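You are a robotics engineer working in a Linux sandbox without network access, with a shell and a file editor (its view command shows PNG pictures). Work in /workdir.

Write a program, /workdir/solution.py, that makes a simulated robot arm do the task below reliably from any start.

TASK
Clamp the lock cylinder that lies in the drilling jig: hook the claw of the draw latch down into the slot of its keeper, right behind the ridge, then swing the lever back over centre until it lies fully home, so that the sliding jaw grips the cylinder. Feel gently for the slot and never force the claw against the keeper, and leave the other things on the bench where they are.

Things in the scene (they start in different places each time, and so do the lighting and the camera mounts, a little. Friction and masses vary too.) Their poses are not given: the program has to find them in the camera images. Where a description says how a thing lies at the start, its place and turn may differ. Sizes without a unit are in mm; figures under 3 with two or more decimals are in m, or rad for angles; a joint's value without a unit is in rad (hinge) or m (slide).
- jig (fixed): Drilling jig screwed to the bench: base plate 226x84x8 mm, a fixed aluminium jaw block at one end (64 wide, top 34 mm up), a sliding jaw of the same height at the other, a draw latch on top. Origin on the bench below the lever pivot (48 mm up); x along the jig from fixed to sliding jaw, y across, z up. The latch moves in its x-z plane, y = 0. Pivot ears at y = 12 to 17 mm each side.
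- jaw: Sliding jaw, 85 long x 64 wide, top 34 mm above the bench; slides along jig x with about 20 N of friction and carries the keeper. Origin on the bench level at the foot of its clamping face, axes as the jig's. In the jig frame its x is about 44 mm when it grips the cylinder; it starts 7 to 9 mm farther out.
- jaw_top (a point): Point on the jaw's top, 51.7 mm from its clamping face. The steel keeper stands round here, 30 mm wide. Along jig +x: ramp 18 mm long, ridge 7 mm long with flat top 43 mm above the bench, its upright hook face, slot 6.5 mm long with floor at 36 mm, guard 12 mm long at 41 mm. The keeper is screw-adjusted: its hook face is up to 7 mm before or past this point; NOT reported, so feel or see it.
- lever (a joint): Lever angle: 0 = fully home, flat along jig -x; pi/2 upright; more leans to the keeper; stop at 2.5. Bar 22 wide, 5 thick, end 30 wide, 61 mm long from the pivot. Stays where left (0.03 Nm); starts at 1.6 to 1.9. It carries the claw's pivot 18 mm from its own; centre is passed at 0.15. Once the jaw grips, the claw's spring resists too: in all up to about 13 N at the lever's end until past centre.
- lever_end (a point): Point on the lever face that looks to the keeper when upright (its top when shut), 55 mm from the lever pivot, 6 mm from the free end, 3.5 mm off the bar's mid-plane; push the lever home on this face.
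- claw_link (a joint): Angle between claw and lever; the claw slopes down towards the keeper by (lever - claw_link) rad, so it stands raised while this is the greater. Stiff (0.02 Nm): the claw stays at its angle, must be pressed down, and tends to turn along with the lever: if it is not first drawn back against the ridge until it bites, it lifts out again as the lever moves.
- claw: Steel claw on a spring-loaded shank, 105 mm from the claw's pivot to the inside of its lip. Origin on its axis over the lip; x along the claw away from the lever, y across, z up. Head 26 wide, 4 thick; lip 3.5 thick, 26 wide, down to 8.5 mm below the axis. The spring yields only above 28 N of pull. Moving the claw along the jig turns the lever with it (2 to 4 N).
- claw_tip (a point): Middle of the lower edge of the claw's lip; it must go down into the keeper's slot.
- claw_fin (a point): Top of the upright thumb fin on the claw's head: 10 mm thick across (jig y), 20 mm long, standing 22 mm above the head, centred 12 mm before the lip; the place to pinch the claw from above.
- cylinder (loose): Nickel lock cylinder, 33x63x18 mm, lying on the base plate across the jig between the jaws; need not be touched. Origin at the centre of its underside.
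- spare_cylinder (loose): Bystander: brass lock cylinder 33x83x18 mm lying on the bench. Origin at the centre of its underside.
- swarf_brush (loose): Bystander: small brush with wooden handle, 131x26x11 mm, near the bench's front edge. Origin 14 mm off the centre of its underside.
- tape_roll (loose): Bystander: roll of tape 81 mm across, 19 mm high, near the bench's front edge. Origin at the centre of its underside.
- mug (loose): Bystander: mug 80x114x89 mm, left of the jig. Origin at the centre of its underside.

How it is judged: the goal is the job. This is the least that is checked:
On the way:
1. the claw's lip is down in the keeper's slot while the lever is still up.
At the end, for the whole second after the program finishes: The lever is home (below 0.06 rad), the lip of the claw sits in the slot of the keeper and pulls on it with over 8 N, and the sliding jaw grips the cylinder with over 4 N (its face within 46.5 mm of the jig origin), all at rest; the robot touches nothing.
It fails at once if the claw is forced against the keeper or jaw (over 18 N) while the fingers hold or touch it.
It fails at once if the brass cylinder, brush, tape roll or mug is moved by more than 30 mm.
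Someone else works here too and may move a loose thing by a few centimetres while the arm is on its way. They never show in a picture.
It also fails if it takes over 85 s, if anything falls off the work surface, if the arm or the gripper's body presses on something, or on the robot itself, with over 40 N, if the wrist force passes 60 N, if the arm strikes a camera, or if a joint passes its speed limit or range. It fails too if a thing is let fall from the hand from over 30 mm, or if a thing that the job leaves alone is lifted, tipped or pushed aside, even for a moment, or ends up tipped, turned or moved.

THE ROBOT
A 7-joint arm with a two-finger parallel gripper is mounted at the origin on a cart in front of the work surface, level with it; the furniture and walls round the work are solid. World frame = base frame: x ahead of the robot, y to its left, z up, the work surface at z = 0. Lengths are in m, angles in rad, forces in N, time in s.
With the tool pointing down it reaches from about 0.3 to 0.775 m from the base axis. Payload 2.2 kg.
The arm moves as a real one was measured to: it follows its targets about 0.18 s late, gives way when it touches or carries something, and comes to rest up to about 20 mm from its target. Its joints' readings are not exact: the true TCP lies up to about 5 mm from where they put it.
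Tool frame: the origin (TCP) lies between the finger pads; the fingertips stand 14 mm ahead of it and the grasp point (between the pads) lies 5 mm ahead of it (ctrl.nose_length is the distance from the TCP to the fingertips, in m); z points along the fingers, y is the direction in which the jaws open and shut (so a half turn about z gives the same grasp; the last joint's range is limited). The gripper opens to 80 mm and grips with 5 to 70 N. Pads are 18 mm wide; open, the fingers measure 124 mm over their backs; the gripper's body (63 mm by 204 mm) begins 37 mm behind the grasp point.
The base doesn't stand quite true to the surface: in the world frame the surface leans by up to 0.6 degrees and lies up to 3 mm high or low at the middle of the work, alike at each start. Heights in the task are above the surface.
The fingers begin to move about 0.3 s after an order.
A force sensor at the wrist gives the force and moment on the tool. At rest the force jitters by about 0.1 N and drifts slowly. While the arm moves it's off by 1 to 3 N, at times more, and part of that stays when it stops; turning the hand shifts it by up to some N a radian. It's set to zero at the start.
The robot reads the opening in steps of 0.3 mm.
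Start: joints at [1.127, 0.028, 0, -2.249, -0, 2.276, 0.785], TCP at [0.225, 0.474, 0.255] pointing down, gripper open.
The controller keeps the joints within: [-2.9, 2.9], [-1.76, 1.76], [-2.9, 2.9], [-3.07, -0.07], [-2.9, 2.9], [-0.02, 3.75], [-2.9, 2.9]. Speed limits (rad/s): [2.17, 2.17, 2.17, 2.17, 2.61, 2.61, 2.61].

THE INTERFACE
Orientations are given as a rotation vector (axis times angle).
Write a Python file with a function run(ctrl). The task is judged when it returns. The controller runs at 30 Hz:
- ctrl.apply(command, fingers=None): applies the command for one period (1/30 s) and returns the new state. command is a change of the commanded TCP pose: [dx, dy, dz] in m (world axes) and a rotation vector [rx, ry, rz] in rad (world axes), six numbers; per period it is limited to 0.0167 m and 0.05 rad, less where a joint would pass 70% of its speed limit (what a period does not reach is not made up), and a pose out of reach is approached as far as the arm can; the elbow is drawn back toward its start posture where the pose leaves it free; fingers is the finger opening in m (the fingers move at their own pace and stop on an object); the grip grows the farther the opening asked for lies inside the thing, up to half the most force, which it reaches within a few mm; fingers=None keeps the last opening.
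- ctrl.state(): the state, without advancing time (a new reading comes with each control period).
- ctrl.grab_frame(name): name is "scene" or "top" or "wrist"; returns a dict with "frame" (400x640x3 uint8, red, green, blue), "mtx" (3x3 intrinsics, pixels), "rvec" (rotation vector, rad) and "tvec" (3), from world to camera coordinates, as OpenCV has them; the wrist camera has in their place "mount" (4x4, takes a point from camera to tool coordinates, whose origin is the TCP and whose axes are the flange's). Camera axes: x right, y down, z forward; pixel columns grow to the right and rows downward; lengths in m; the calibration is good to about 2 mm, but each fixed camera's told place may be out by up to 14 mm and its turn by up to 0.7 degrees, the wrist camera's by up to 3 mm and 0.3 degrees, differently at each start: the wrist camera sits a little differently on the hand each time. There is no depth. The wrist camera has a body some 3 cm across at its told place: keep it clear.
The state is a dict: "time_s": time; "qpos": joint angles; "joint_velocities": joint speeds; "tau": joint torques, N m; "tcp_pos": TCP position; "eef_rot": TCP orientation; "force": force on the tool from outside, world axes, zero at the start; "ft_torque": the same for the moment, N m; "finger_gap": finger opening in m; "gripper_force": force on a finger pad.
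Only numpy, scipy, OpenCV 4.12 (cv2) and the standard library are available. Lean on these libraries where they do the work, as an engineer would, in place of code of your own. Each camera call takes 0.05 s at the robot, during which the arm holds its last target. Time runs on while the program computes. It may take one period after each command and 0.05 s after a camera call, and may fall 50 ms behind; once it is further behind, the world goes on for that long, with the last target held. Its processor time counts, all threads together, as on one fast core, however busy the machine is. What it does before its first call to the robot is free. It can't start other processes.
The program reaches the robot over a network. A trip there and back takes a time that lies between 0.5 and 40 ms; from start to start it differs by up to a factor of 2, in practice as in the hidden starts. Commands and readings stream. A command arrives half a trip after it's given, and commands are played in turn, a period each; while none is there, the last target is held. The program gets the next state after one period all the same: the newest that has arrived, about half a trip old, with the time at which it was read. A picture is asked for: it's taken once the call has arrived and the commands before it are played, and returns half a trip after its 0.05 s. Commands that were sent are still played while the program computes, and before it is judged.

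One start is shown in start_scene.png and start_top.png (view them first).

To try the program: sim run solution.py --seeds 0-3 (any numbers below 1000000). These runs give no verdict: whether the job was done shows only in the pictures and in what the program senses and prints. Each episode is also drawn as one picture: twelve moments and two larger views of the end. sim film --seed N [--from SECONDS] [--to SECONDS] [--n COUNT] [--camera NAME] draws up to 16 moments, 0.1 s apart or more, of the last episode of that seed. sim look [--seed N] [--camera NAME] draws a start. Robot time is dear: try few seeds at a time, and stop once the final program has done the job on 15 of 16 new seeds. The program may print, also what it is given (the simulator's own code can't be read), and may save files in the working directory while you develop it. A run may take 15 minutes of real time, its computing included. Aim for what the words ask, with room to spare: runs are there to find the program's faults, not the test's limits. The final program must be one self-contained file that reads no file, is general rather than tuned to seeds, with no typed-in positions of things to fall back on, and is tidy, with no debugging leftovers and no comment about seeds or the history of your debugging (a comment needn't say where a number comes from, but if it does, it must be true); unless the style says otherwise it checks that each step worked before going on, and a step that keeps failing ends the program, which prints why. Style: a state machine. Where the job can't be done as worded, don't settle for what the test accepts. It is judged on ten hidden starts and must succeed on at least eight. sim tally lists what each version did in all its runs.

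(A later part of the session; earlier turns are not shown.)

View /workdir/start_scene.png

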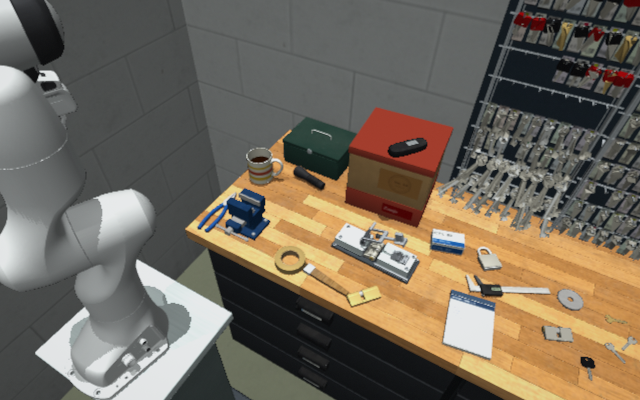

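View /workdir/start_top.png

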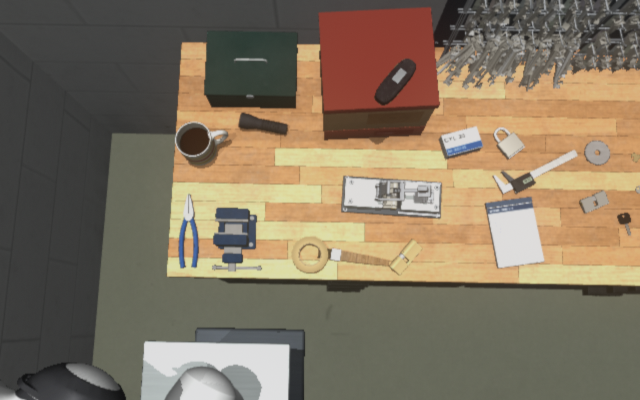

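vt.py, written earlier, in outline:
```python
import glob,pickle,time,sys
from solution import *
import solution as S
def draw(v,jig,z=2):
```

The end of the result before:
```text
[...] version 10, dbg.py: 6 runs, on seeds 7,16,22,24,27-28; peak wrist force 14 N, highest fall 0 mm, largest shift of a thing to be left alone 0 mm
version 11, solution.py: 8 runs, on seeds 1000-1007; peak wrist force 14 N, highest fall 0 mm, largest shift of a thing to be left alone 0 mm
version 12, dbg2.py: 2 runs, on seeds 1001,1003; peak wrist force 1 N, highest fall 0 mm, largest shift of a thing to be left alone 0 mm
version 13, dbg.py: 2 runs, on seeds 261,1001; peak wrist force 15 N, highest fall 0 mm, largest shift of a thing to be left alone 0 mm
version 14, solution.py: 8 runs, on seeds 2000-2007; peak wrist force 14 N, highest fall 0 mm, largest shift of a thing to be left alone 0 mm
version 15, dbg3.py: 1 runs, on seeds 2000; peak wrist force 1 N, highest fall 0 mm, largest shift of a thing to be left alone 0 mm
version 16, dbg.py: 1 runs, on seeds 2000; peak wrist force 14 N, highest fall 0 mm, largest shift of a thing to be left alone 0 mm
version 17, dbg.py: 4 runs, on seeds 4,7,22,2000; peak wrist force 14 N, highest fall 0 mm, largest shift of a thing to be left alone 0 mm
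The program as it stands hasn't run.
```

```bash
cd /workdir && cat dbg_tail.py; cat show.py; cat cl.py; ls -lt d/r_*.pkl | head -20; sed -n 355,460p solution.py
```

```text

import pickle as _pk
_L=dict(log=[],fits=[],snaps=[],marks=[]);_J=[]
_step=Arm.step
def _s(self,*a,**k):
    _step(self,*a,**k);j=_J[0].jig;st=self.state
    _L['log'].append(np.r_[st['time_s'],j.from_world(self.goal[0]),j.from_world(self.tip),j.rot.inv().apply(self.force),st['finger_gap']*1e3,st['gripper_force'],j.from_world(self.sent[0]),self.error(self.goal)[3:]*1e3,st['qpos'],self.tip*1e3,st["eef_rot"],j.rot.inv().apply(st["ft_torque"])])
Arm.step=_s
_fl=fit_latch
def fit_latch(v,jig):
    import copy
    try: r=_fl(v,jig);print('  support %.1f slope %.3f stretch %.1f'%(r or 0,jig.slope,jig.stretch),jig.pose[:3,3].round(1),(jig.rot.as_rotvec()*57.3).round(2))
    finally: _L['fits'].append(([(x.image,x.mtx,x.to_camera) for x in v],dict(copy.deepcopy(jig.__dict__))))
_sn=Arm.snap
def _snap(self):
    v=_sn(self);_L['snaps'].append((v.image,v.mtx,v.to_camera,self.state));return v
Arm.snap=_snap
import functools
def _wrap(f):
    @functools.wraps(f)
    def g(self):
        _L['marks'].append((self.arm.state['time_s'],f.__name__));return f(self)
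    return g
for _n in 'find approach inspect pinch set_down draw_back seat shut_lever back_off'.split(): setattr(Job,_n,_wrap(getattr(Job,_n)))
def run(ctrl):
    np.set_printoptions(suppress=True)
    j=Job(ctrl);_J.append(j)
    try: j.run();print("DONE")
    except GiveUp as e: print("STOP",e)
    finally:
        n='/workdir/d/r_%d_%d.pkl'%(round(j.jig.pose[0,3],-1),round(-j.jig.pose[1,3],-1));print(n,' '.join('%s@%.1f'%(b,a) for a,b in _L['marks']));_pk.dump(_L,open(n,'wb'))
from vt import *
L=pickle.load(open(sys.argv[1],'rb'));np.set_printoptions(precision=1,suppress=True,linewidth=200)
if len(sys.argv)>2:
  a,b,k=float(sys.argv[2]),float(sys.argv[3]),int(sys.argv[4]);M=list(L['marks'])
  for l in [l for l in L['log'] if a<=l[0]<=b][::k]:
    while M and M[0][0]<l[0]: print(M.pop(0))
    print('%.2f'%l[0],'goal',l[1:4],'tip',l[4:7],'F',l[7:10],'g',l[10:12],'cmd',l[12:15],'rot',l[15:18].round(0))
rows=[np.hstack([draw(View(*v),Jig(**j))[0:450,240:1080] for v in vs]) for vs,j in L['fits']]
cv2.imwrite('m.png',np.vstack(rows[:4]))
from vt import *
def dist(P,lo,hi): return np.linalg.norm(np.maximum(np.maximum(lo-P,P-hi),0),axis=-1).min()
g=np.stack(np.meshgrid(np.linspace(-31.5,31.5,8),np.linspace(-102,102,30),np.linspace(-110,-46,5)),-1).reshape(-1,3)
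for n in sorted(glob.glob('d/r_*')):
    L=pickle.load(open(n,'rb'));log=np.array(L['log']);m={}
    for t,k in L['marks']:m.setdefault(k,t)
    dv=db=1e9
    for l in log[::3]:
        Rm=Rotation.from_rotvec(l[28:31]);P=l[25:28]+Rm.apply(g);c=l[25:28]+Rm.apply([70,8,-93])
        dv=min(dv,dist(P,np.array([360,-70,0]),np.array([445,10,107])))
        Q=Rotation.from_euler('z',-4,degrees=True).apply(np.vstack([P,c+[15,0,0]])-[614,-234,0]);db=min(db,dist(Q,np.array([0,-240,0]),np.array([200,0,220])))
    if 'shut_lever' not in m: print(n,'no lever');continue
    a=log[(log[:,0]>m['set_down'])&(log[:,0]<m['shut_lever']-4)];b=log[log[:,0]>m['shut_lever']]
    at=lambda t:log[np.argmin(abs(log[:,0]-t))]
    bo=[t for t,k in L['marks'] if k=='back_off']
    print(n,'vise %.0f box %.0f'%(dv,db),'clawF %.1f'%np.linalg.norm(a[:,7:10],axis=1).max(),'grip %.0f'%at(m['set_down'])[11],'touch->seat',at(bo[0])[4:7]-at(m['draw_back'])[4:7],'seatz %.1f'%at(bo[0])[6],'leverF %.1f'%np.linalg.norm(b[:,7:10],axis=1).max(),'home',at(bo[-1])[4:7],'q6 %.2f'%log[:,23].max())
-rw-r--r-- 1 agent agent 5873574 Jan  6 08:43 d/r_460_250.pkl
-rw-r--r-- 1 agent agent 5840930 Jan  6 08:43 d/r_510_250.pkl
-rw-r--r-- 1 agent agent 5840625 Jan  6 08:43 d/r_540_190.pkl
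-rw-r--r-- 1 agent agent 5835440 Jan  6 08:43 d/r_460_240.pkl


def box_edges(boxes, spacing=4.0):
    """Points along the boxes' edges, each with its direction and its two faces' normals."""
    rows, axes = [], np.eye(3)
    for x0, x1, half, z0, z1 in boxes:
        centre = np.array([x0 + x1, 0, z0 + z1]) / 2
        size = np.array([x1 - x0, 2 * half, z1 - z0])
        for k, a, b in itertools.product(range(3), (1, -1), (1, -1)):
            one, other = a * axes[k - 1], b * axes[k - 2]
            count = max(1, round(size[k] / spacing))
            for t in (np.arange(count) + 0.5) / count - 0.5:
                point = centre + size * (t * axes[k] + (one + other) / 2)
                rows.append((point, axes[k], one, other))
    return np.moveaxis(np.array(rows), 1, 0)


class EdgeMap:
    """Scores how well the outlines of boxes lie on a view's edges."""

    def __init__(self, view, blur):
        self.view = view
        self.eye = np.linalg.inv(view.to_camera)[:3, 3]
        log = cv2.GaussianBlur(np.log(view.image.astype(np.float32) + 10), None, 0.7)
        gx, gy = (cv2.Sobel(log, -1, *order, scale=1 / 8) for order in ((1, 0), (0, 1)))
        tensor = np.dstack([(gx * gx).mean(2), (gx * gy).mean(2), (gy * gy).mean(2)])
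        strength = np.sqrt(tensor[..., :1] + tensor[..., 2:]) + 1e-6
        self.tensor = cv2.GaussianBlur(tensor / (strength * (strength + 0.05)), None, blur)

    def score(self, points, along, one, other):
        """Per pose (first axis), the edge strength summed over the part's outline."""
        ray = self.eye - points
        outline = (ray * one).sum(-1) * (ray * other).sum(-1) < 0
        du, dv = np.moveaxis(self.view.project(points + along) - self.view.project(points), -1, 0)
        xx, xy, yy = np.moveaxis(self.view.sample(points, self.tensor), -1, 0)
        across_minus_along = ((xx - yy) * (dv * dv - du * du) - 4 * xy * du * dv) / (
            du * du + dv * dv + 1e-9)
        return (across_minus_along * outline).sum(1)


LEVER_EDGES, YOKE_EDGES, HEAD_EDGES = map(box_edges, (LEVER_BOXES, YOKE_BOXES, HEAD_BOXES))


def latch_score(maps, states):
    """Edge support for each row (lever, slope, stretch) of states."""
    lever, slope, stretch = np.atleast_2d(states).T[..., None]
    parts = [(on_lever(LEVER_EDGES[0], lever), LEVER_EDGES, lever + np.pi),
             (on_yoke(YOKE_EDGES[0], lever, slope), YOKE_EDGES, slope),
             (on_head(HEAD_EDGES[0], lever, slope, stretch), HEAD_EDGES, slope)]
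    total = 0
    for points, edges, angle in parts:
        directions = [pitched(d, angle) for d in edges[1:]]
        total = total + sum(m.score(points, *directions) for m in maps)
    return total / len(maps)


def fit_latch(views, jig):
    """Fit the lever angle, the claw's slope and its spring's stretch to the views' edges."""
    states = []
    for lever in np.arange(0, LEVER_STOP, 0.06):
        dx, _, dz = np.array([jig.hook, 0, SLOT_FLOOR + 0.5]) - on_lever(CRANK, lever)
        length = np.sqrt(dx * dx + dz * dz - LIP_DEPTH ** 2)
        seated = np.arctan2(-dz, dx) - np.arctan2(LIP_DEPTH, length)
        states += [(lever, slope, 0) for slope in np.arange(seated, -0.85, -0.025)]
        if length > CLAW_LENGTH:
            states.append((lever, seated, length - CLAW_LENGTH))
    states = np.array(states)
    rough = latch_score([EdgeMap(view, 1.8) for view in views], states)
    maps = [EdgeMap(view, 0.7) for view in views]

    def refine(state):
        free = 3 if state[2] > 0 else 2
        simplex = state[:free] + np.vstack([np.zeros(free), np.diag([0.03, 0.01, 0.7][:free])])
        fit = minimize(lambda s: -latch_score(maps, np.r_[s, 0][:3])[0], state[:free],
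                       method="Nelder-Mead", options={"initial_simplex": simplex, "maxfev": 45})
        return (-fit.fun, *np.r_[fit.x, 0][:3])

    support, *state = max(refine(states[i]) for i in np.argsort(-rough)[:3])
    if support < 12:
        raise StepFailed("the pictures do not show the latch clearly")
    jig.lever, jig.slope, jig.stretch = state


# ---------------------------------------------------------------- motion

def ease(seconds):
    """A smooth rise from 0 to 1, one value for each period."""
    u = np.linspace(0, 1, max(2, round(seconds / DT)) + 1)[1:]
    return u * u * (3 - 2 * u)


class Arm:
    """Drives the fingertips along a reference (world, m), with feedback against arm friction."""

    LAG = 6                                   # periods by which the arm follows its targets
    GAIN = np.repeat([0.8, 0.4], 3)
    INTEGRAL_GAIN = np.repeat([3.0, 1.5], 3)
    COMPLIANCE = 0.004                        # m/s of yield for each N of unwanted force
    MAX_ERROR = np.repeat([0.01, 0.05], 3)

    def __init__(self, ctrl):
        self.ctrl = ctrl
        self.mount = camera_mount(ctrl.grab_frame("wrist"))
        self.state = ctrl.state()
        self.nose = np.array([0, 0, ctrl.nose_length])
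        self.sent = (self.tip, self.rot)
```

```bash
cd /workdir && cat > lipf.py <<'E'
from vt import *
np.set_printoptions(precision=2,suppress=True,linewidth=200)
for n in sorted(glob.glob('d/r_*')):
    L=pickle.load(open(n,'rb'));log=np.array(L['log']);m={}
    for t,k in L['marks']:m.setdefault(k,t)
    if 'shut_lever' not in m: continue
    jig=Jig(**L['fits'][0][1]);t=log[:,0];F=log[:,7:10];T=log[:,31:34]
    zax=jig.rot.inv().apply(Rotation.from_rotvec(log[:,28:31]).apply([0,0,1]))
    # reference point of the moment, from the lever push
    b=(t>m['shut_lever']+3)&(t<L['marks'][-2][0]);heel=pitched(FINGER_HEEL,PUSH_PITCH)*1e-3
    y=T[b,1]-np.cross(heel,F[b])[:,1];A=np.c_[np.cross(zax[b],F[b])[:,1],np.ones(b.sum())]
    s,res,*_=np.linalg.lstsq(A,y,rcond=None);d=s[0]
    i0=np.argmin(abs(t-(m['pinch']+2.6)));pre=(t<m['set_down']-1.2)&(t>m['set_down']-3);T0=T[pre].mean(0)
    a=(t>m['set_down']-1)&(t<[x for x,k in L['marks'] if k=='back_off'][0]+2.5)
    pitch=np.arctan2(-zax[:,0],-zax[:,2])-PINCH_PITCH
    r=pitched([CLAW_LENGTH+FIN_X,0,PINCH_HEIGHT],pitch)*1e-3   # pivot -> tip
    M=(T-T0)[:,1]-d*np.cross(zax,F)[:,1]+np.cross(r,F)[:,1]   # moment on the hand about the pivot
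    N=-M/0.105
    print(n,'ref %.3f rms %.3f'%(d,np.sqrt(res[0]/b.sum())),'hook %.1f slope %.2f'%(jig.hook,jig.slope),'peak lip N %.1f'%N[a].max())
    if len(sys.argv)>1:
        for k in np.where(a)[0][::12]: print('  %.1f'%t[k],F[k],'g',log[k,10:12],'N %.1f'%N[k], [x for s_,x in L['marks'] if s_<t[k]][-1])
E
python3 lipf.py 1
```

```text
d/r_460_240.pkl ref 0.213 rms 0.065 hook 101.5 slope -0.54 peak lip N 22.2
  15.5 [ 0.   -0.06  0.3 ] g [40.04  0.  ] N 0.1 pinch
  15.9 [-0.03  0.01  0.04] g [31.42  0.  ] N 0.2 pinch
  16.3 [-0.96  0.39 -1.79] g [20.02 15.52] N -0.2 pinch
  16.7 [-1.49  0.35 -1.91] g [20.02 15.49] N 0.1 set_down
  17.1 [-2.23 -1.34 -2.8 ] g [20.02 15.76] N 0.2 set_down
  17.5 [-2.7  -0.71 -4.08] g [20.02 16.34] N 1.1 set_down
  17.9 [-1.18  1.68 -3.61] g [20.02 18.36] N 2.6 set_down
  18.3 [-0.72  2.68 -4.79] g [20.02 19.38] N 4.8 set_down
  18.7 [-0.28  2.51 -3.99] g [20.02 19.  ] N 5.4 set_down
  19.1 [-0.21  1.68 -2.91] g [20.02 18.57] N 6.7 set_down
  19.5 [-0.72  1.   -3.  ] g [20.02 18.37] N 8.6 set_down
  19.9 [-0.2   1.16 -3.08] g [20.02 18.49] N 8.8 set_down
  20.3 [ 0.53  0.77 -3.33] g [20.02 18.84] N 9.0 set_down
  20.7 [ 0.52  1.16 -3.56] g [20.02 19.4 ] N 9.5 set_down
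  21.1 [ 0.35  1.17 -3.87] g [20.02 19.32] N 9.0 set_down
  21.5 [-0.16  1.12 -3.56] g [20.02 19.28] N 9.7 set_down
  21.9 [-0.84  1.28 -3.49] g [20.02 19.25] N 10.1 set_down
  22.3 [-1.94  0.39 -2.87] g [20.02 19.48] N 10.2 set_down
  22.7 [-3.29  0.1  -0.48] g [20.33 26.14] N 12.5 set_down
  23.1 [-2.35 -1.16  1.29] g [20.33 29.15] N 18.0 draw_back
  23.5 [ 0.29 -2.    1.64] g [20.33 29.42] N 18.5 draw_back
  23.9 [ 3.41 -1.51  2.78] g [20.33 29.93] N 20.2 draw_back
  24.3 [ 5.55 -1.21  3.55] g [20.33 28.87] N 17.5 draw_back
  24.7 [6.04 0.8  0.48] g [20.33 26.29] N 15.0 draw_back
  25.1 [6.35 0.73 0.68] g [20.33 26.32] N 15.3 draw_back
  25.5 [6.84 0.45 0.91] g [20.33 26.38] N 15.7 draw_back
  25.9 [ 7.87 -0.01  1.83] g [20.33 26.5 ] N 16.9 seat
  26.3 [6.15 1.16 3.63] g [20.33 25.56] N 17.7 seat
  26.7 [4.05 0.95 4.57] g [20.33 23.26] N 16.8 seat
  27.1 [ 2.99 -0.67  5.62] g [20.33 21.29] N 15.8 seat
  27.5 [ 2.44 -0.58  5.6 ] g [20.33 21.22] N 15.7 seat
  27.9 [ 5.31 -0.43  2.71] g [20.33 18.9 ] N 22.2 seat
  28.3 [ 7.04 -0.55  4.14] g [20.02 20.32] N 18.5 seat
  28.7 [ 7.88 -0.92  3.46] g [20.02 20.24] N 17.4 back_off
  29.1 [ 4.71 -0.07  2.37] g [20.02 19.89] N 16.1 back_off
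  29.5 [3.4  0.72 0.8 ] g [20.02 19.83] N 14.5 back_off
  29.9 [-0.06  0.02 -0.17] g [31.72  0.  ] N 10.3 back_off
  30.3 [-0.03  0.19 -0.05] g [40.04  0.  ] N 10.7 back_off
  30.7 [-0.24  0.09  0.  ] g [40.04  0.  ] N 11.0 back_off
d/r_460_250.pkl ref 0.211 rms 0.065 hook 110.2 slope -0.59 peak lip N 22.3
  16.0 [-0.18  0.17  0.37] g [40.04  0.  ] N 0.4 pinch
  16.4 [0.05 0.05 0.07] g [32.34  0.  ] N -0.0 pinch
  16.8 [-0.73  0.45 -1.6 ] g [20.02 13.2 ] N -1.0 pinch
  17.2 [-1.43  0.28 -2.3 ] g [20.02 13.17] N -1.0 set_down
  17.6 [-3.03 -0.66 -4.77] g [20.02 14.53] N -0.4 set_down
  18.0 [-3.19  1.94 -6.22] g [20.02 16.07] N 1.5 set_down
  18.4 [-3.63  2.18 -6.73] g [20.02 16.56] N 2.0 set_down
  18.8 [-4.82  0.97 -7.26] g [20.02 16.6 ] N 3.3 set_down
  19.2 [-5.86  1.31 -6.81] g [20.02 17.6 ] N 5.6 set_down
  19.6 [-6.68  0.68 -7.14] g [20.02 18.03] N 6.2 set_down
  20.0 [-8.15  0.28 -7.03] g [20.02 18.6 ] N 8.5 set_down
  20.4 [-8.38  0.17 -6.94] g [20.33 24.94] N 8.8 set_down
  20.8 [-8.01 -0.71 -5.82] g [20.33 23.96] N 8.6 set_down
  21.2 [-7.92 -0.73 -6.  ] g [20.33 24.44] N 9.1 set_down
  21.6 [-7.66 -0.25 -5.69] g [20.33 24.34] N 8.9 set_down
  22.0 [-8.13 -0.3  -5.12] g [20.33 24.2 ] N 9.2 set_down
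  22.4 [-8.98 -0.02 -4.97] g [20.33 24.02] N 10.2 set_down
  22.8 [-9.09 -0.29 -4.04] g [20.33 24.06] N 10.3 set_down
  23.2 [-10.66  -1.54  -1.09] g [20.33 28.98] N 16.9 set_down
  23.6 [-11.6   -2.44   2.84] g [20.64 35.54] N 21.2 draw_back
  24.0 [-9.3  -2.7   1.31] g [20.64 35.68] N 19.0 draw_back
  24.4 [-6.32 -1.72  3.31] g [20.64 35.86] N 21.3 draw_back
  24.8 [-3.11 -0.24  2.18] g [20.64 35.58] N 19.9 draw_back
  25.2 [0.03 0.52 1.73] g [20.64 35.46] N 19.6 draw_back
  25.6 [2.87 0.3  1.65] g [20.64 35.38] N 17.3 draw_back
  26.0 [6.26 0.27 0.81] g [20.33 28.9 ] N 12.7 draw_back
  26.4 [6.45 0.31 0.81] g [20.33 29.16] N 13.2 draw_back
  26.8 [6.54 0.48 0.86] g [20.33 29.17] N 13.2 draw_back
  27.2 [6.73 0.33 1.13] g [20.33 29.21] N 13.6 draw_back
  27.6 [ 7.9  -0.07  2.19] g [20.33 29.28] N 14.6 seat
  28.0 [5.83 0.96 4.1 ] g [20.33 28.99] N 15.6 seat
  28.4 [3.91 0.8  4.85] g [20.33 28.45] N 15.3 seat
  28.8 [2.59 0.04 5.32] g [20.33 27.67] N 16.2 seat
  29.2 [2.33 0.07 4.93] g [20.33 27.68] N 15.7 seat
  29.6 [ 3.76 -0.82  5.57] g [20.33 27.79] N 17.0 seat
  30.0 [ 6.33 -0.84  4.36] g [20.33 27.72] N 16.2 seat
  30.4 [ 7.47 -1.53  2.71] g [20.33 27.66] N 14.3 seat
  30.8 [ 7.86 -0.63  1.87] g [20.33 27.6 ] N 12.8 back_off
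  31.2 [5.02 0.58 1.91] g [20.33 27.35] N 12.7 back_off
  31.6 [3.81 1.07 1.74] g [20.33 27.21] N 12.7 back_off
  32.0 [3.26 1.07 1.47] g [20.33 27.16] N 12.4 back_off
  32.4 [-0.78  0.46  0.12] g [39.42  0.  ] N 12.2 back_off
  32.8 [-0.55  0.19 -0.22] g [40.04  0.  ] N 11.7 back_off
d/r_510_250.pkl ref 0.211 rms 0.058 hook 106.3 slope -0.29 peak lip N 17.1
  15.5 [ 0.04 -0.22  0.09] g [40.04  0.  ] N -0.1 pinch
  15.9 [ 0.01 -0.25  0.16] g [32.34  0.  ] N 0.0 pinch
  16.3 [-0.16 -0.19 -0.91] g [20.02 14.26] N -0.6 pinch
  16.7 [-0.35 -0.29 -1.07] g [20.02 14.41] N -0.9 set_down
  17.1 [-0.54  0.55 -1.2 ] g [20.02 15.33] N 0.8 set_down
  17.5 [-0.81  0.71 -1.46] g [20.02 15.  ] N 0.8 set_down
  17.9 [-1.04  0.33 -1.76] g [20.02 15.44] N 2.3 set_down
  18.3 [-0.5   0.44 -2.5 ] g [20.02 15.88] N 1.9 set_down
  18.7 [-1.03  0.22 -2.14] g [20.02 16.18] N 4.3 set_down
  19.1 [-1.   -0.11 -2.38] g [20.02 16.49] N 4.4 set_down
  19.5 [-0.72 -0.51 -2.92] g [20.02 16.8 ] N 4.5 set_down
  19.9 [-0.42 -0.36 -3.41] g [20.02 17.72] N 4.9 set_down
  20.3 [-0.4  -0.4  -3.09] g [20.02 17.73] N 5.2 set_down
  20.7 [-0.84 -0.71 -2.99] g [20.02 17.68] N 5.5 set_down
  21.1 [-1.89 -0.89 -3.12] g [20.02 17.56] N 5.9 set_down
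  21.5 [-3.25 -0.89 -2.24] g [20.02 19.23] N 7.4 set_down
  21.9 [-5.46 -2.31  1.49] g [20.33 25.96] N 11.8 draw_back
  22.3 [-5.29 -2.72  1.38] g [20.33 27.53] N 13.8 draw_back
  22.7 [-2.23 -1.58  3.06] g [20.33 28.22] N 15.7 draw_back
  23.1 [1.09 0.74 1.91] g [20.33 26.5 ] N 14.7 draw_back
  23.5 [4.55 0.75 1.68] g [20.33 25.1 ] N 12.1 draw_back
  23.9 [6.22 0.22 0.69] g [20.02 20.03] N 8.3 draw_back
  24.3 [6.47 0.13 0.79] g [20.02 20.06] N 8.6 draw_back
  24.7 [ 6.79 -0.13  0.85] g [20.02 20.09] N 8.8 draw_back
  25.1 [8.19 0.24 2.38] g [20.02 20.04] N 9.6 seat
  25.5 [6.17 0.89 3.35] g [20.02 19.42] N 9.2 seat
  25.9 [3.67 0.25 4.11] g [20.02 18.6 ] N 9.8 seat
  26.3 [ 1.95 -0.68  5.16] g [20.02 16.24] N 12.6 seat
  26.7 [ 1.76 -0.55  5.33] g [20.02 16.23] N 12.8 seat
  27.1 [ 2.68 -1.63  5.2 ] g [20.02 16.31] N 13.2 seat
  27.5 [6.28 0.03 1.8 ] g [20.02 16.71] N 11.6 seat
  27.9 [7.9  0.45 1.55] g [20.02 15.96] N 9.4 back_off
  28.3 [6.21 1.56 1.71] g [20.02 15.73] N 8.8 back_off
  28.7 [3.91 0.73 0.9 ] g [20.02 15.61] N 8.4 back_off
  29.1 [3.17 0.8  0.2 ] g [20.02 15.85] N 7.6 back_off
  29.5 [-0.13 -0.05  0.77] g [34.19  0.04] N 8.0 back_off
  29.9 [ 0.66 -0.21  0.36] g [40.04  0.  ] N 6.1 back_off
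d/r_540_190.pkl ref 0.210 rms 0.066 hook 100.5 slope -0.26 peak lip N 14.4
  14.3 [ 0.19 -0.32  0.06] g [40.04  0.  ] N -0.3 pinch
  14.8 [ 0.18 -0.25  0.  ] g [31.42  0.  ] N -0.2 pinch
  15.2 [-1.47  0.18 -1.39] g [20.02 12.77] N -0.6 pinch
  15.6 [-2.05  0.27 -1.48] g [20.02 12.71] N -0.6 set_down
  15.9 [-2.12  0.6  -1.38] g [20.02 13.04] N 0.4 set_down
  16.4 [-1.58  1.52 -3.52] g [20.02 14.27] N 0.1 set_down
  16.8 [-0.86  1.84 -2.68] g [20.02 14.86] N 2.7 set_down
  17.1 [ 0.8   1.57 -2.38] g [20.02 15.  ] N 3.2 set_down
  17.6 [ 2.56  1.36 -2.76] g [20.02 15.17] N 3.5 set_down
  17.9 [ 2.93  1.05 -2.15] g [20.02 14.91] N 4.6 set_down
  18.4 [ 3.08  1.04 -2.07] g [20.02 14.99] N 4.3 set_down
  18.8 [ 3.14  1.14 -2.2 ] g [20.02 15.02] N 4.3 set_down
  19.1 [ 2.8   1.8  -2.49] g [20.02 14.96] N 3.9 set_down
  19.6 [ 2.02  1.23 -2.63] g [20.02 14.93] N 4.5 set_down
  19.9 [ 0.91  1.23 -2.35] g [20.02 14.87] N 5.5 set_down
  20.4 [-0.34  0.72 -1.28] g [20.02 15.51] N 7.0 set_down
  20.8 [-1.6  -0.19  1.39] g [20.02 19.78] N 8.8 set_down
  21.1 [ 0.14 -1.02  1.54] g [20.33 21.86] N 11.9 draw_back
  21.6 [ 2.52 -1.62  1.58] g [20.33 22.36] N 12.8 draw_back
  21.9 [ 5.33 -1.15  2.08] g [20.33 22.66] N 13.6 draw_back
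  22.4 [ 6.12 -0.98  1.67] g [20.02 18.24] N 9.6 draw_back
  22.8 [ 7.53 -2.02  4.25] g [20.02 17.77] N 11.6 draw_back
  23.1 [ 7.85 -0.75  3.25] g [20.02 17.64] N 10.6 seat
  23.6 [ 5.   -0.06  4.19] g [20.02 17.22] N 10.4 seat
  23.9 [3.14 0.89 3.2 ] g [20.02 16.92] N 9.2 seat
  24.4 [2.26 1.28 3.41] g [20.02 16.83] N 9.4 seat
  24.8 [2.79 1.82 4.7 ] g [20.02 16.17] N 9.4 seat
  25.1 [2.02 0.37 5.18] g [20.02 14.76] N 11.3 seat
  25.6 [ 1.83 -0.15  5.67] g [20.02 14.89] N 12.5 seat
  25.9 [ 3.31 -0.77  5.64] g [20.02 15.02] N 13.0 seat
  26.4 [ 5.87 -1.84  4.36] g [20.02 15.1 ] N 12.2 seat
  26.8 [ 7.07 -2.03  2.83] g [20.02 15.17] N 11.0 seat
  27.1 [ 7.65 -0.07  1.62] g [20.02 15.24] N 8.9 back_off
  27.6 [4.83 1.44 1.4 ] g [20.02 15.05] N 8.8 back_off
  27.9 [ 3.94  3.1  -0.14] g [20.02 15.11] N 7.1 back_off
  28.4 [ 2.67  2.03 -0.49] g [20.02 15.18] N 7.4 back_off
  28.8 [ 0.25 -0.31 -0.5 ] g [34.8  0. ] N 5.2 back_off
  29.1 [ 0.21 -0.03 -0.13] g [40.04  0.  ] N 6.2 back_off
```

```bash
cd /workdir && sim run solution.py --seeds 3000-3007
```

```text
seed 3000: ran (55.23 s, 1.67 s of it while the program computed)
  peaks (forces smoothed over 0.04 s; joint_speed as a share of its limit): {'wrist_N': 14.05, 'joint_speed': 0.47}
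  printed:
    9.2 s: lever 1.84 rad, lip at x 106.4 z 84.0, hook face 108.2, jaw 51.8
    34.9 s: lever 2.07 rad, lip at x 108.1 z 38.5, hook face 107.8, jaw 51.5
    53.5 s: lever 0.00 rad, lip at x 100.7 z 38.6, hook face 101.4, jaw 45.1
    done: the lever is home and the jaw grips the cylinder
seed 3001: ran (54.45 s, 1.72 s of it while the program computed)
  peaks (forces smoothed over 0.04 s; joint_speed as a share of its limit): {'wrist_N': 13.25, 'joint_speed': 0.35}
  printed:
    10.3 s: lever 1.76 rad, lip at x 98.8 z 105.6, hook face 98.2, jaw 52.7
    36.2 s: lever 1.55 rad, lip at x 99.1 z 38.7, hook face 98.4, jaw 52.8
    52.7 s: lever -0.01 rad, lip at x 90.0 z 38.0, hook face 90.1, jaw 44.5
    done: the lever is home and the jaw grips the cylinder
seed 3002: ran (54.69 s, 1.67 s of it while the program computed)
  peaks (forces smoothed over 0.04 s; joint_speed as a share of its limit): {'wrist_N': 13.1, 'joint_speed': 0.51}
  printed:
    9.1 s: lever 1.63 rad, lip at x 99.8 z 96.3, hook face 98.7, jaw 52.7
    34.9 s: lever 1.58 rad, lip at x 99.7 z 38.5, hook face 99.2, jaw 53.2
    53.0 s: lever -0.01 rad, lip at x 90.1 z 38.1, hook face 90.4, jaw 44.4
    done: the lever is home and the jaw grips the cylinder
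seed 3003: ran (54.06 s, 1.68 s of it while the program computed)
  peaks (forces smoothed over 0.04 s; joint_speed as a share of its limit): {'wrist_N': 13.01, 'joint_speed': 0.57}
  printed:
    9.5 s: lever 1.64 rad, lip at x 89.8 z 119.4, hook face 103.0, jaw 51.9
    35.5 s: lever 1.79 rad, lip at x 103.4 z 38.3, hook face 102.6, jaw 51.5
    52.3 s: lever -0.01 rad, lip at x 95.3 z 38.2, hook face 95.6, jaw 44.4
    done: the lever is home and the jaw grips the cylinder
seed 3004: ran (54.48 s, 1.7 s of it while the program computed)
  peaks (forces smoothed over 0.04 s; joint_speed as a share of its limit): {'wrist_N': 13.18, 'joint_speed': 0.55}
  printed:
    9.4 s: lever 1.73 rad, lip at x 100.2 z 100.4, hook face 104.3, jaw 52.5
    35.1 s: lever 1.88 rad, lip at x 104.7 z 38.0, hook face 104.4, jaw 52.6
    52.7 s: lever -0.01 rad, lip at x 95.3 z 36.8, hook face 96.0, jaw 44.2
    done: the lever is home and the jaw grips the cylinder
seed 3005: ran (55.81 s, 1.72 s of it while the program computed)
  peaks (forces smoothed over 0.04 s; joint_speed as a share of its limit): {'wrist_N': 12.95, 'joint_speed': 0.41}
  printed:
    9.6 s: lever 1.89 rad, lip at x 105.7 z 91.4, hook face 110.2, jaw 51.7
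    35.3 s: lever 2.16 rad, lip at x 110.1 z 38.3, hook face 109.9, jaw 51.3
    54.1 s: lever -0.01 rad, lip at x 102.4 z 38.6, hook face 102.8, jaw 44.3
    done: the lever is home and the jaw grips the cylinder
seed 3006: ran (52.94 s, 1.64 s of it while the program computed)
  peaks (forces smoothed over 0.04 s; joint_speed as a share of its limit): {'wrist_N': 13.48, 'joint_speed': 0.48}
  printed:
    9.4 s: lever 1.64 rad, lip at x 92.4 z 114.8, hook face 105.5, jaw 52.0
    34.4 s: lever 1.94 rad, lip at x 105.9 z 37.6, hook face 105.2, jaw 51.9
    51.2 s: lever 0.00 rad, lip at x 97.0 z 38.3, hook face 97.5, jaw 44.0
    done: the lever is home and the jaw grips the cylinder
seed 3007: ran (51.91 s, 1.63 s of it while the program computed)
  peaks (forces smoothed over 0.04 s; joint_speed as a share of its limit): {'wrist_N': 13.1, 'joint_speed': 0.37}
  printed:
    8.7 s: lever 1.90 rad, lip at x 108.0 z 81.3, hook face 102.1, jaw 51.9
    33.4 s: lever 1.75 rad, lip at x 102.5 z 38.9, hook face 102.3, jaw 52.0
    50.2 s: lever -0.01 rad, lip at x 94.3 z 37.3, hook face 94.7, jaw 44.4
    done: the lever is home and the jaw grips the cylinder
seed 3000 drawn, picture: /workdir/pics/film_59_3000.png
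seed 3001 drawn, picture: /workdir/pics/film_59_3001.png
seed 3002 drawn, picture: /workdir/pics/film_59_3002.png
seed 3003 drawn, picture: /workdir/pics/film_59_3003.png
seed 3004 drawn, picture: /workdir/pics/film_59_3004.png
seed 3005 drawn, picture: /workdir/pics/film_59_3005.png
seed 3006 drawn, picture: /workdir/pics/film_59_3006.png
seed 3007 drawn, picture: /workdir/pics/film_59_3007.png
8 run
```

```bash
cd /workdir && sim run solution.py --seeds 3008-3015
```

View /workdir/pics/film_59_3000.png

```text
seed 3008: ran (50.44 s, 1.72 s of it while the program computed)
  peaks (forces smoothed over 0.04 s; joint_speed as a share of its limit): {'wrist_N': 13.17, 'joint_speed': 0.27}
  printed:
    9.3 s: lever 1.86 rad, lip at x 108.2 z 72.0, hook face 99.3, jaw 51.7
    32.6 s: lever 1.57 rad, lip at x 99.4 z 38.2, hook face 98.9, jaw 51.4
    48.7 s: lever -0.00 rad, lip at x 91.8 z 36.9, hook face 91.9, jaw 44.4
    done: the lever is home and the jaw grips the cylinder
seed 3009: ran (54.93 s, 1.67 s of it while the program computed)
  peaks (forces smoothed over 0.04 s; joint_speed as a share of its limit): {'wrist_N': 13.95, 'joint_speed': 0.51}
  printed:
    9.6 s: lever 1.64 rad, lip at x 99.9 z 96.7, hook face 107.2, jaw 52.4
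    34.8 s: lever 2.07 rad, lip at x 108.2 z 38.6, hook face 107.9, jaw 53.1
    53.2 s: lever -0.01 rad, lip at x 98.7 z 38.0, hook face 99.1, jaw 44.3
    done: the lever is home and the jaw grips the cylinder
seed 3010: ran (52.28 s, 1.72 s of it while the program computed)
  peaks (forces smoothed over 0.04 s; joint_speed as a share of its limit): {'wrist_N': 12.94, 'joint_speed': 0.43}
  printed:
    9.4 s: lever 1.70 rad, lip at x 100.5 z 98.2, hook face 100.2, jaw 52.2
    34.3 s: lever 1.65 rad, lip at x 100.7 z 38.0, hook face 100.5, jaw 52.4
    50.5 s: lever -0.01 rad, lip at x 92.2 z 38.5, hook face 92.6, jaw 44.5
    done: the lever is home and the jaw grips the cylinder
seed 3011: ran (52.43 s, 1.71 s of it while the program computed)
  peaks (forces smoothed over 0.04 s; joint_speed as a share of its limit): {'wrist_N': 13.21, 'joint_speed': 0.3}
  printed:
    10.0 s: lever 1.89 rad, lip at x 108.1 z 78.6, hook face 103.3, jaw 52.2
    33.9 s: lever 1.86 rad, lip at x 104.6 z 38.1, hook face 103.7, jaw 52.7
    50.7 s: lever -0.01 rad, lip at x 94.8 z 37.9, hook face 95.5, jaw 44.4
    done: the lever is home and the jaw grips the cylinder
seed 3012: ran (54.81 s, 1.74 s of it while the program computed)
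  peaks (forces smoothed over 0.04 s; joint_speed as a share of its limit): {'wrist_N': 12.75, 'joint_speed': 0.47}
  printed:
    8.9 s: lever 1.83 rad, lip at x 104.8 z 91.4, hook face 108.9, jaw 52.2
    33.7 s: lever 2.14 rad, lip at x 109.6 z 38.0, hook face 109.4, jaw 52.6
    53.1 s: lever -0.01 rad, lip at x 100.2 z 38.0, hook face 100.7, jaw 44.0
    done: the lever is home and the jaw grips the cylinder
seed 3013: ran (53.03 s, 1.68 s of it while the program computed)
  peaks (forces smoothed over 0.04 s; joint_speed as a share of its limit): {'wrist_N': 14.44, 'joint_speed': 0.27}
  printed:
    9.4 s: lever 1.89 rad, lip at x 108.8 z 70.9, hook face 104.3, jaw 51.8
    34.0 s: lever 1.87 rad, lip at x 105.0 z 38.5, hook face 104.1, jaw 51.5
    51.3 s: lever -0.01 rad, lip at x 96.3 z 38.3, hook face 96.5, jaw 44.0
    done: the lever is home and the jaw grips the cylinder
seed 3014: ran (52.34 s, 1.68 s of it while the program computed)
  peaks (forces smoothed over 0.04 s; joint_speed as a share of its limit): {'wrist_N': 12.88, 'joint_speed': 0.34}
  printed:
    8.8 s: lever 1.81 rad, lip at x 105.7 z 84.9, hook face 98.7, jaw 51.7
    33.3 s: lever 1.55 rad, lip at x 98.9 z 37.6, hook face 98.5, jaw 51.3
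    50.6 s: lever -0.01 rad, lip at x 91.4 z 37.9, hook face 91.6, jaw 44.3
    done: the lever is home and the jaw grips the cylinder
seed 3015: ran (56.2 s, 1.64 s of it while the program computed)
  peaks (forces smoothed over 0.04 s; joint_speed as a share of its limit): {'wrist_N': 12.8, 'joint_speed': 0.53}
  printed:
    9.4 s: lever 1.70 rad, lip at x 101.8 z 93.6, hook face 106.8, jaw 52.3
    35.5 s: lever 2.01 rad, lip at x 106.9 z 37.9, hook face 107.3, jaw 52.5
    54.5 s: lever -0.01 rad, lip at x 98.4 z 37.7, hook face 99.0, jaw 44.4
    done: the lever is home and the jaw grips the cylinder
seed 3008 drawn, picture: /workdir/pics/film_67_3008.png
seed 3009 drawn, picture: /workdir/pics/film_67_3009.png
seed 3010 drawn, picture: /workdir/pics/film_67_3010.png
seed 3011 drawn, picture: /workdir/pics/film_67_3011.png
seed 3012 drawn, picture: /workdir/pics/film_67_3012.png
seed 3013 drawn, picture: /workdir/pics/film_67_3013.png
seed 3014 drawn, picture: /workdir/pics/film_67_3014.png
seed 3015 drawn, picture: /workdir/pics/film_67_3015.png
8 run
```

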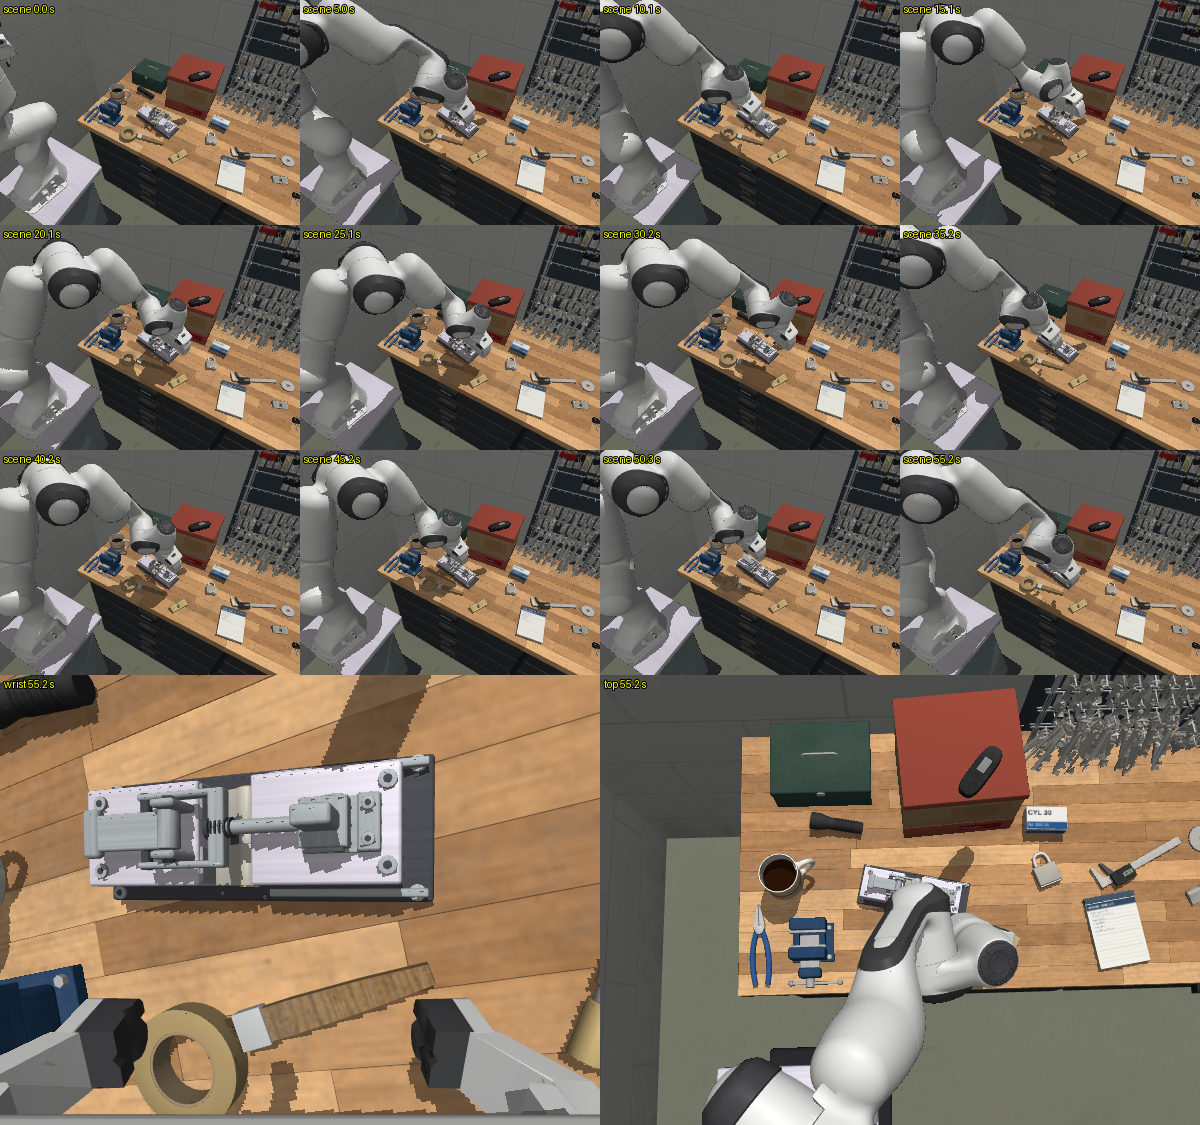

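```bash
cd /workdir && python3 -c "
import cv2,glob,numpy as np
f=sorted(glob.glob('pics/film_*_30[01][0-9].png'),key=lambda s:s[-8:]);print(len(f))
im=[cv2.resize(cv2.imread(x)[675:1000,0:600],(450,244)) for x in f]
cv2.imwrite('ends.png',np.vstack([np.hstack(im[i:i+4]) for i in range(0,16,4)]))"; sim tally | tail -4
```

View /workdir/ends.png

```text
16
version 15, dbg3.py: 1 runs, on seeds 2000; peak wrist force 1 N, highest fall 0 mm, largest shift of a thing to be left alone 0 mm
version 16, dbg.py: 1 runs, on seeds 2000; peak wrist force 14 N, highest fall 0 mm, largest shift of a thing to be left alone 0 mm
version 17, dbg.py: 4 runs, on seeds 4,7,22,2000; peak wrist force 14 N, highest fall 0 mm, largest shift of a thing to be left alone 0 mm
version 18, solution.py as it stands: 16 runs, on seeds 3000-3015; peak wrist force 14 N, highest fall 0 mm, largest shift of a thing to be left alone 0 mm
```

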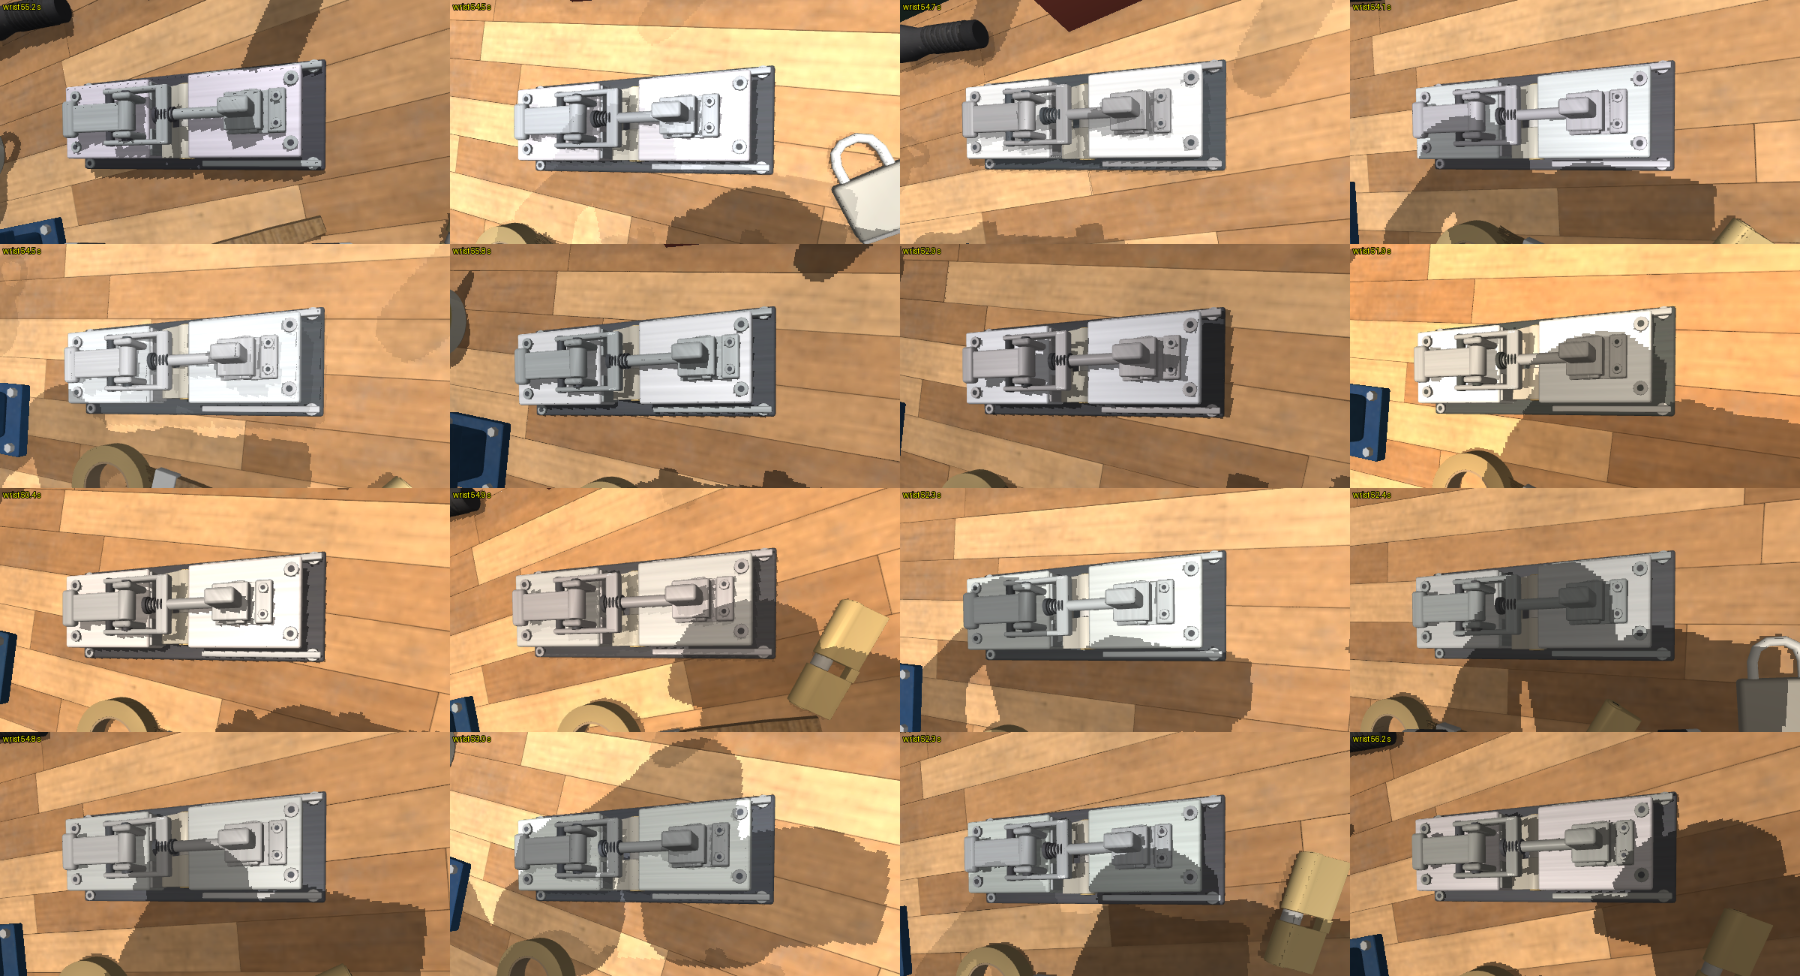

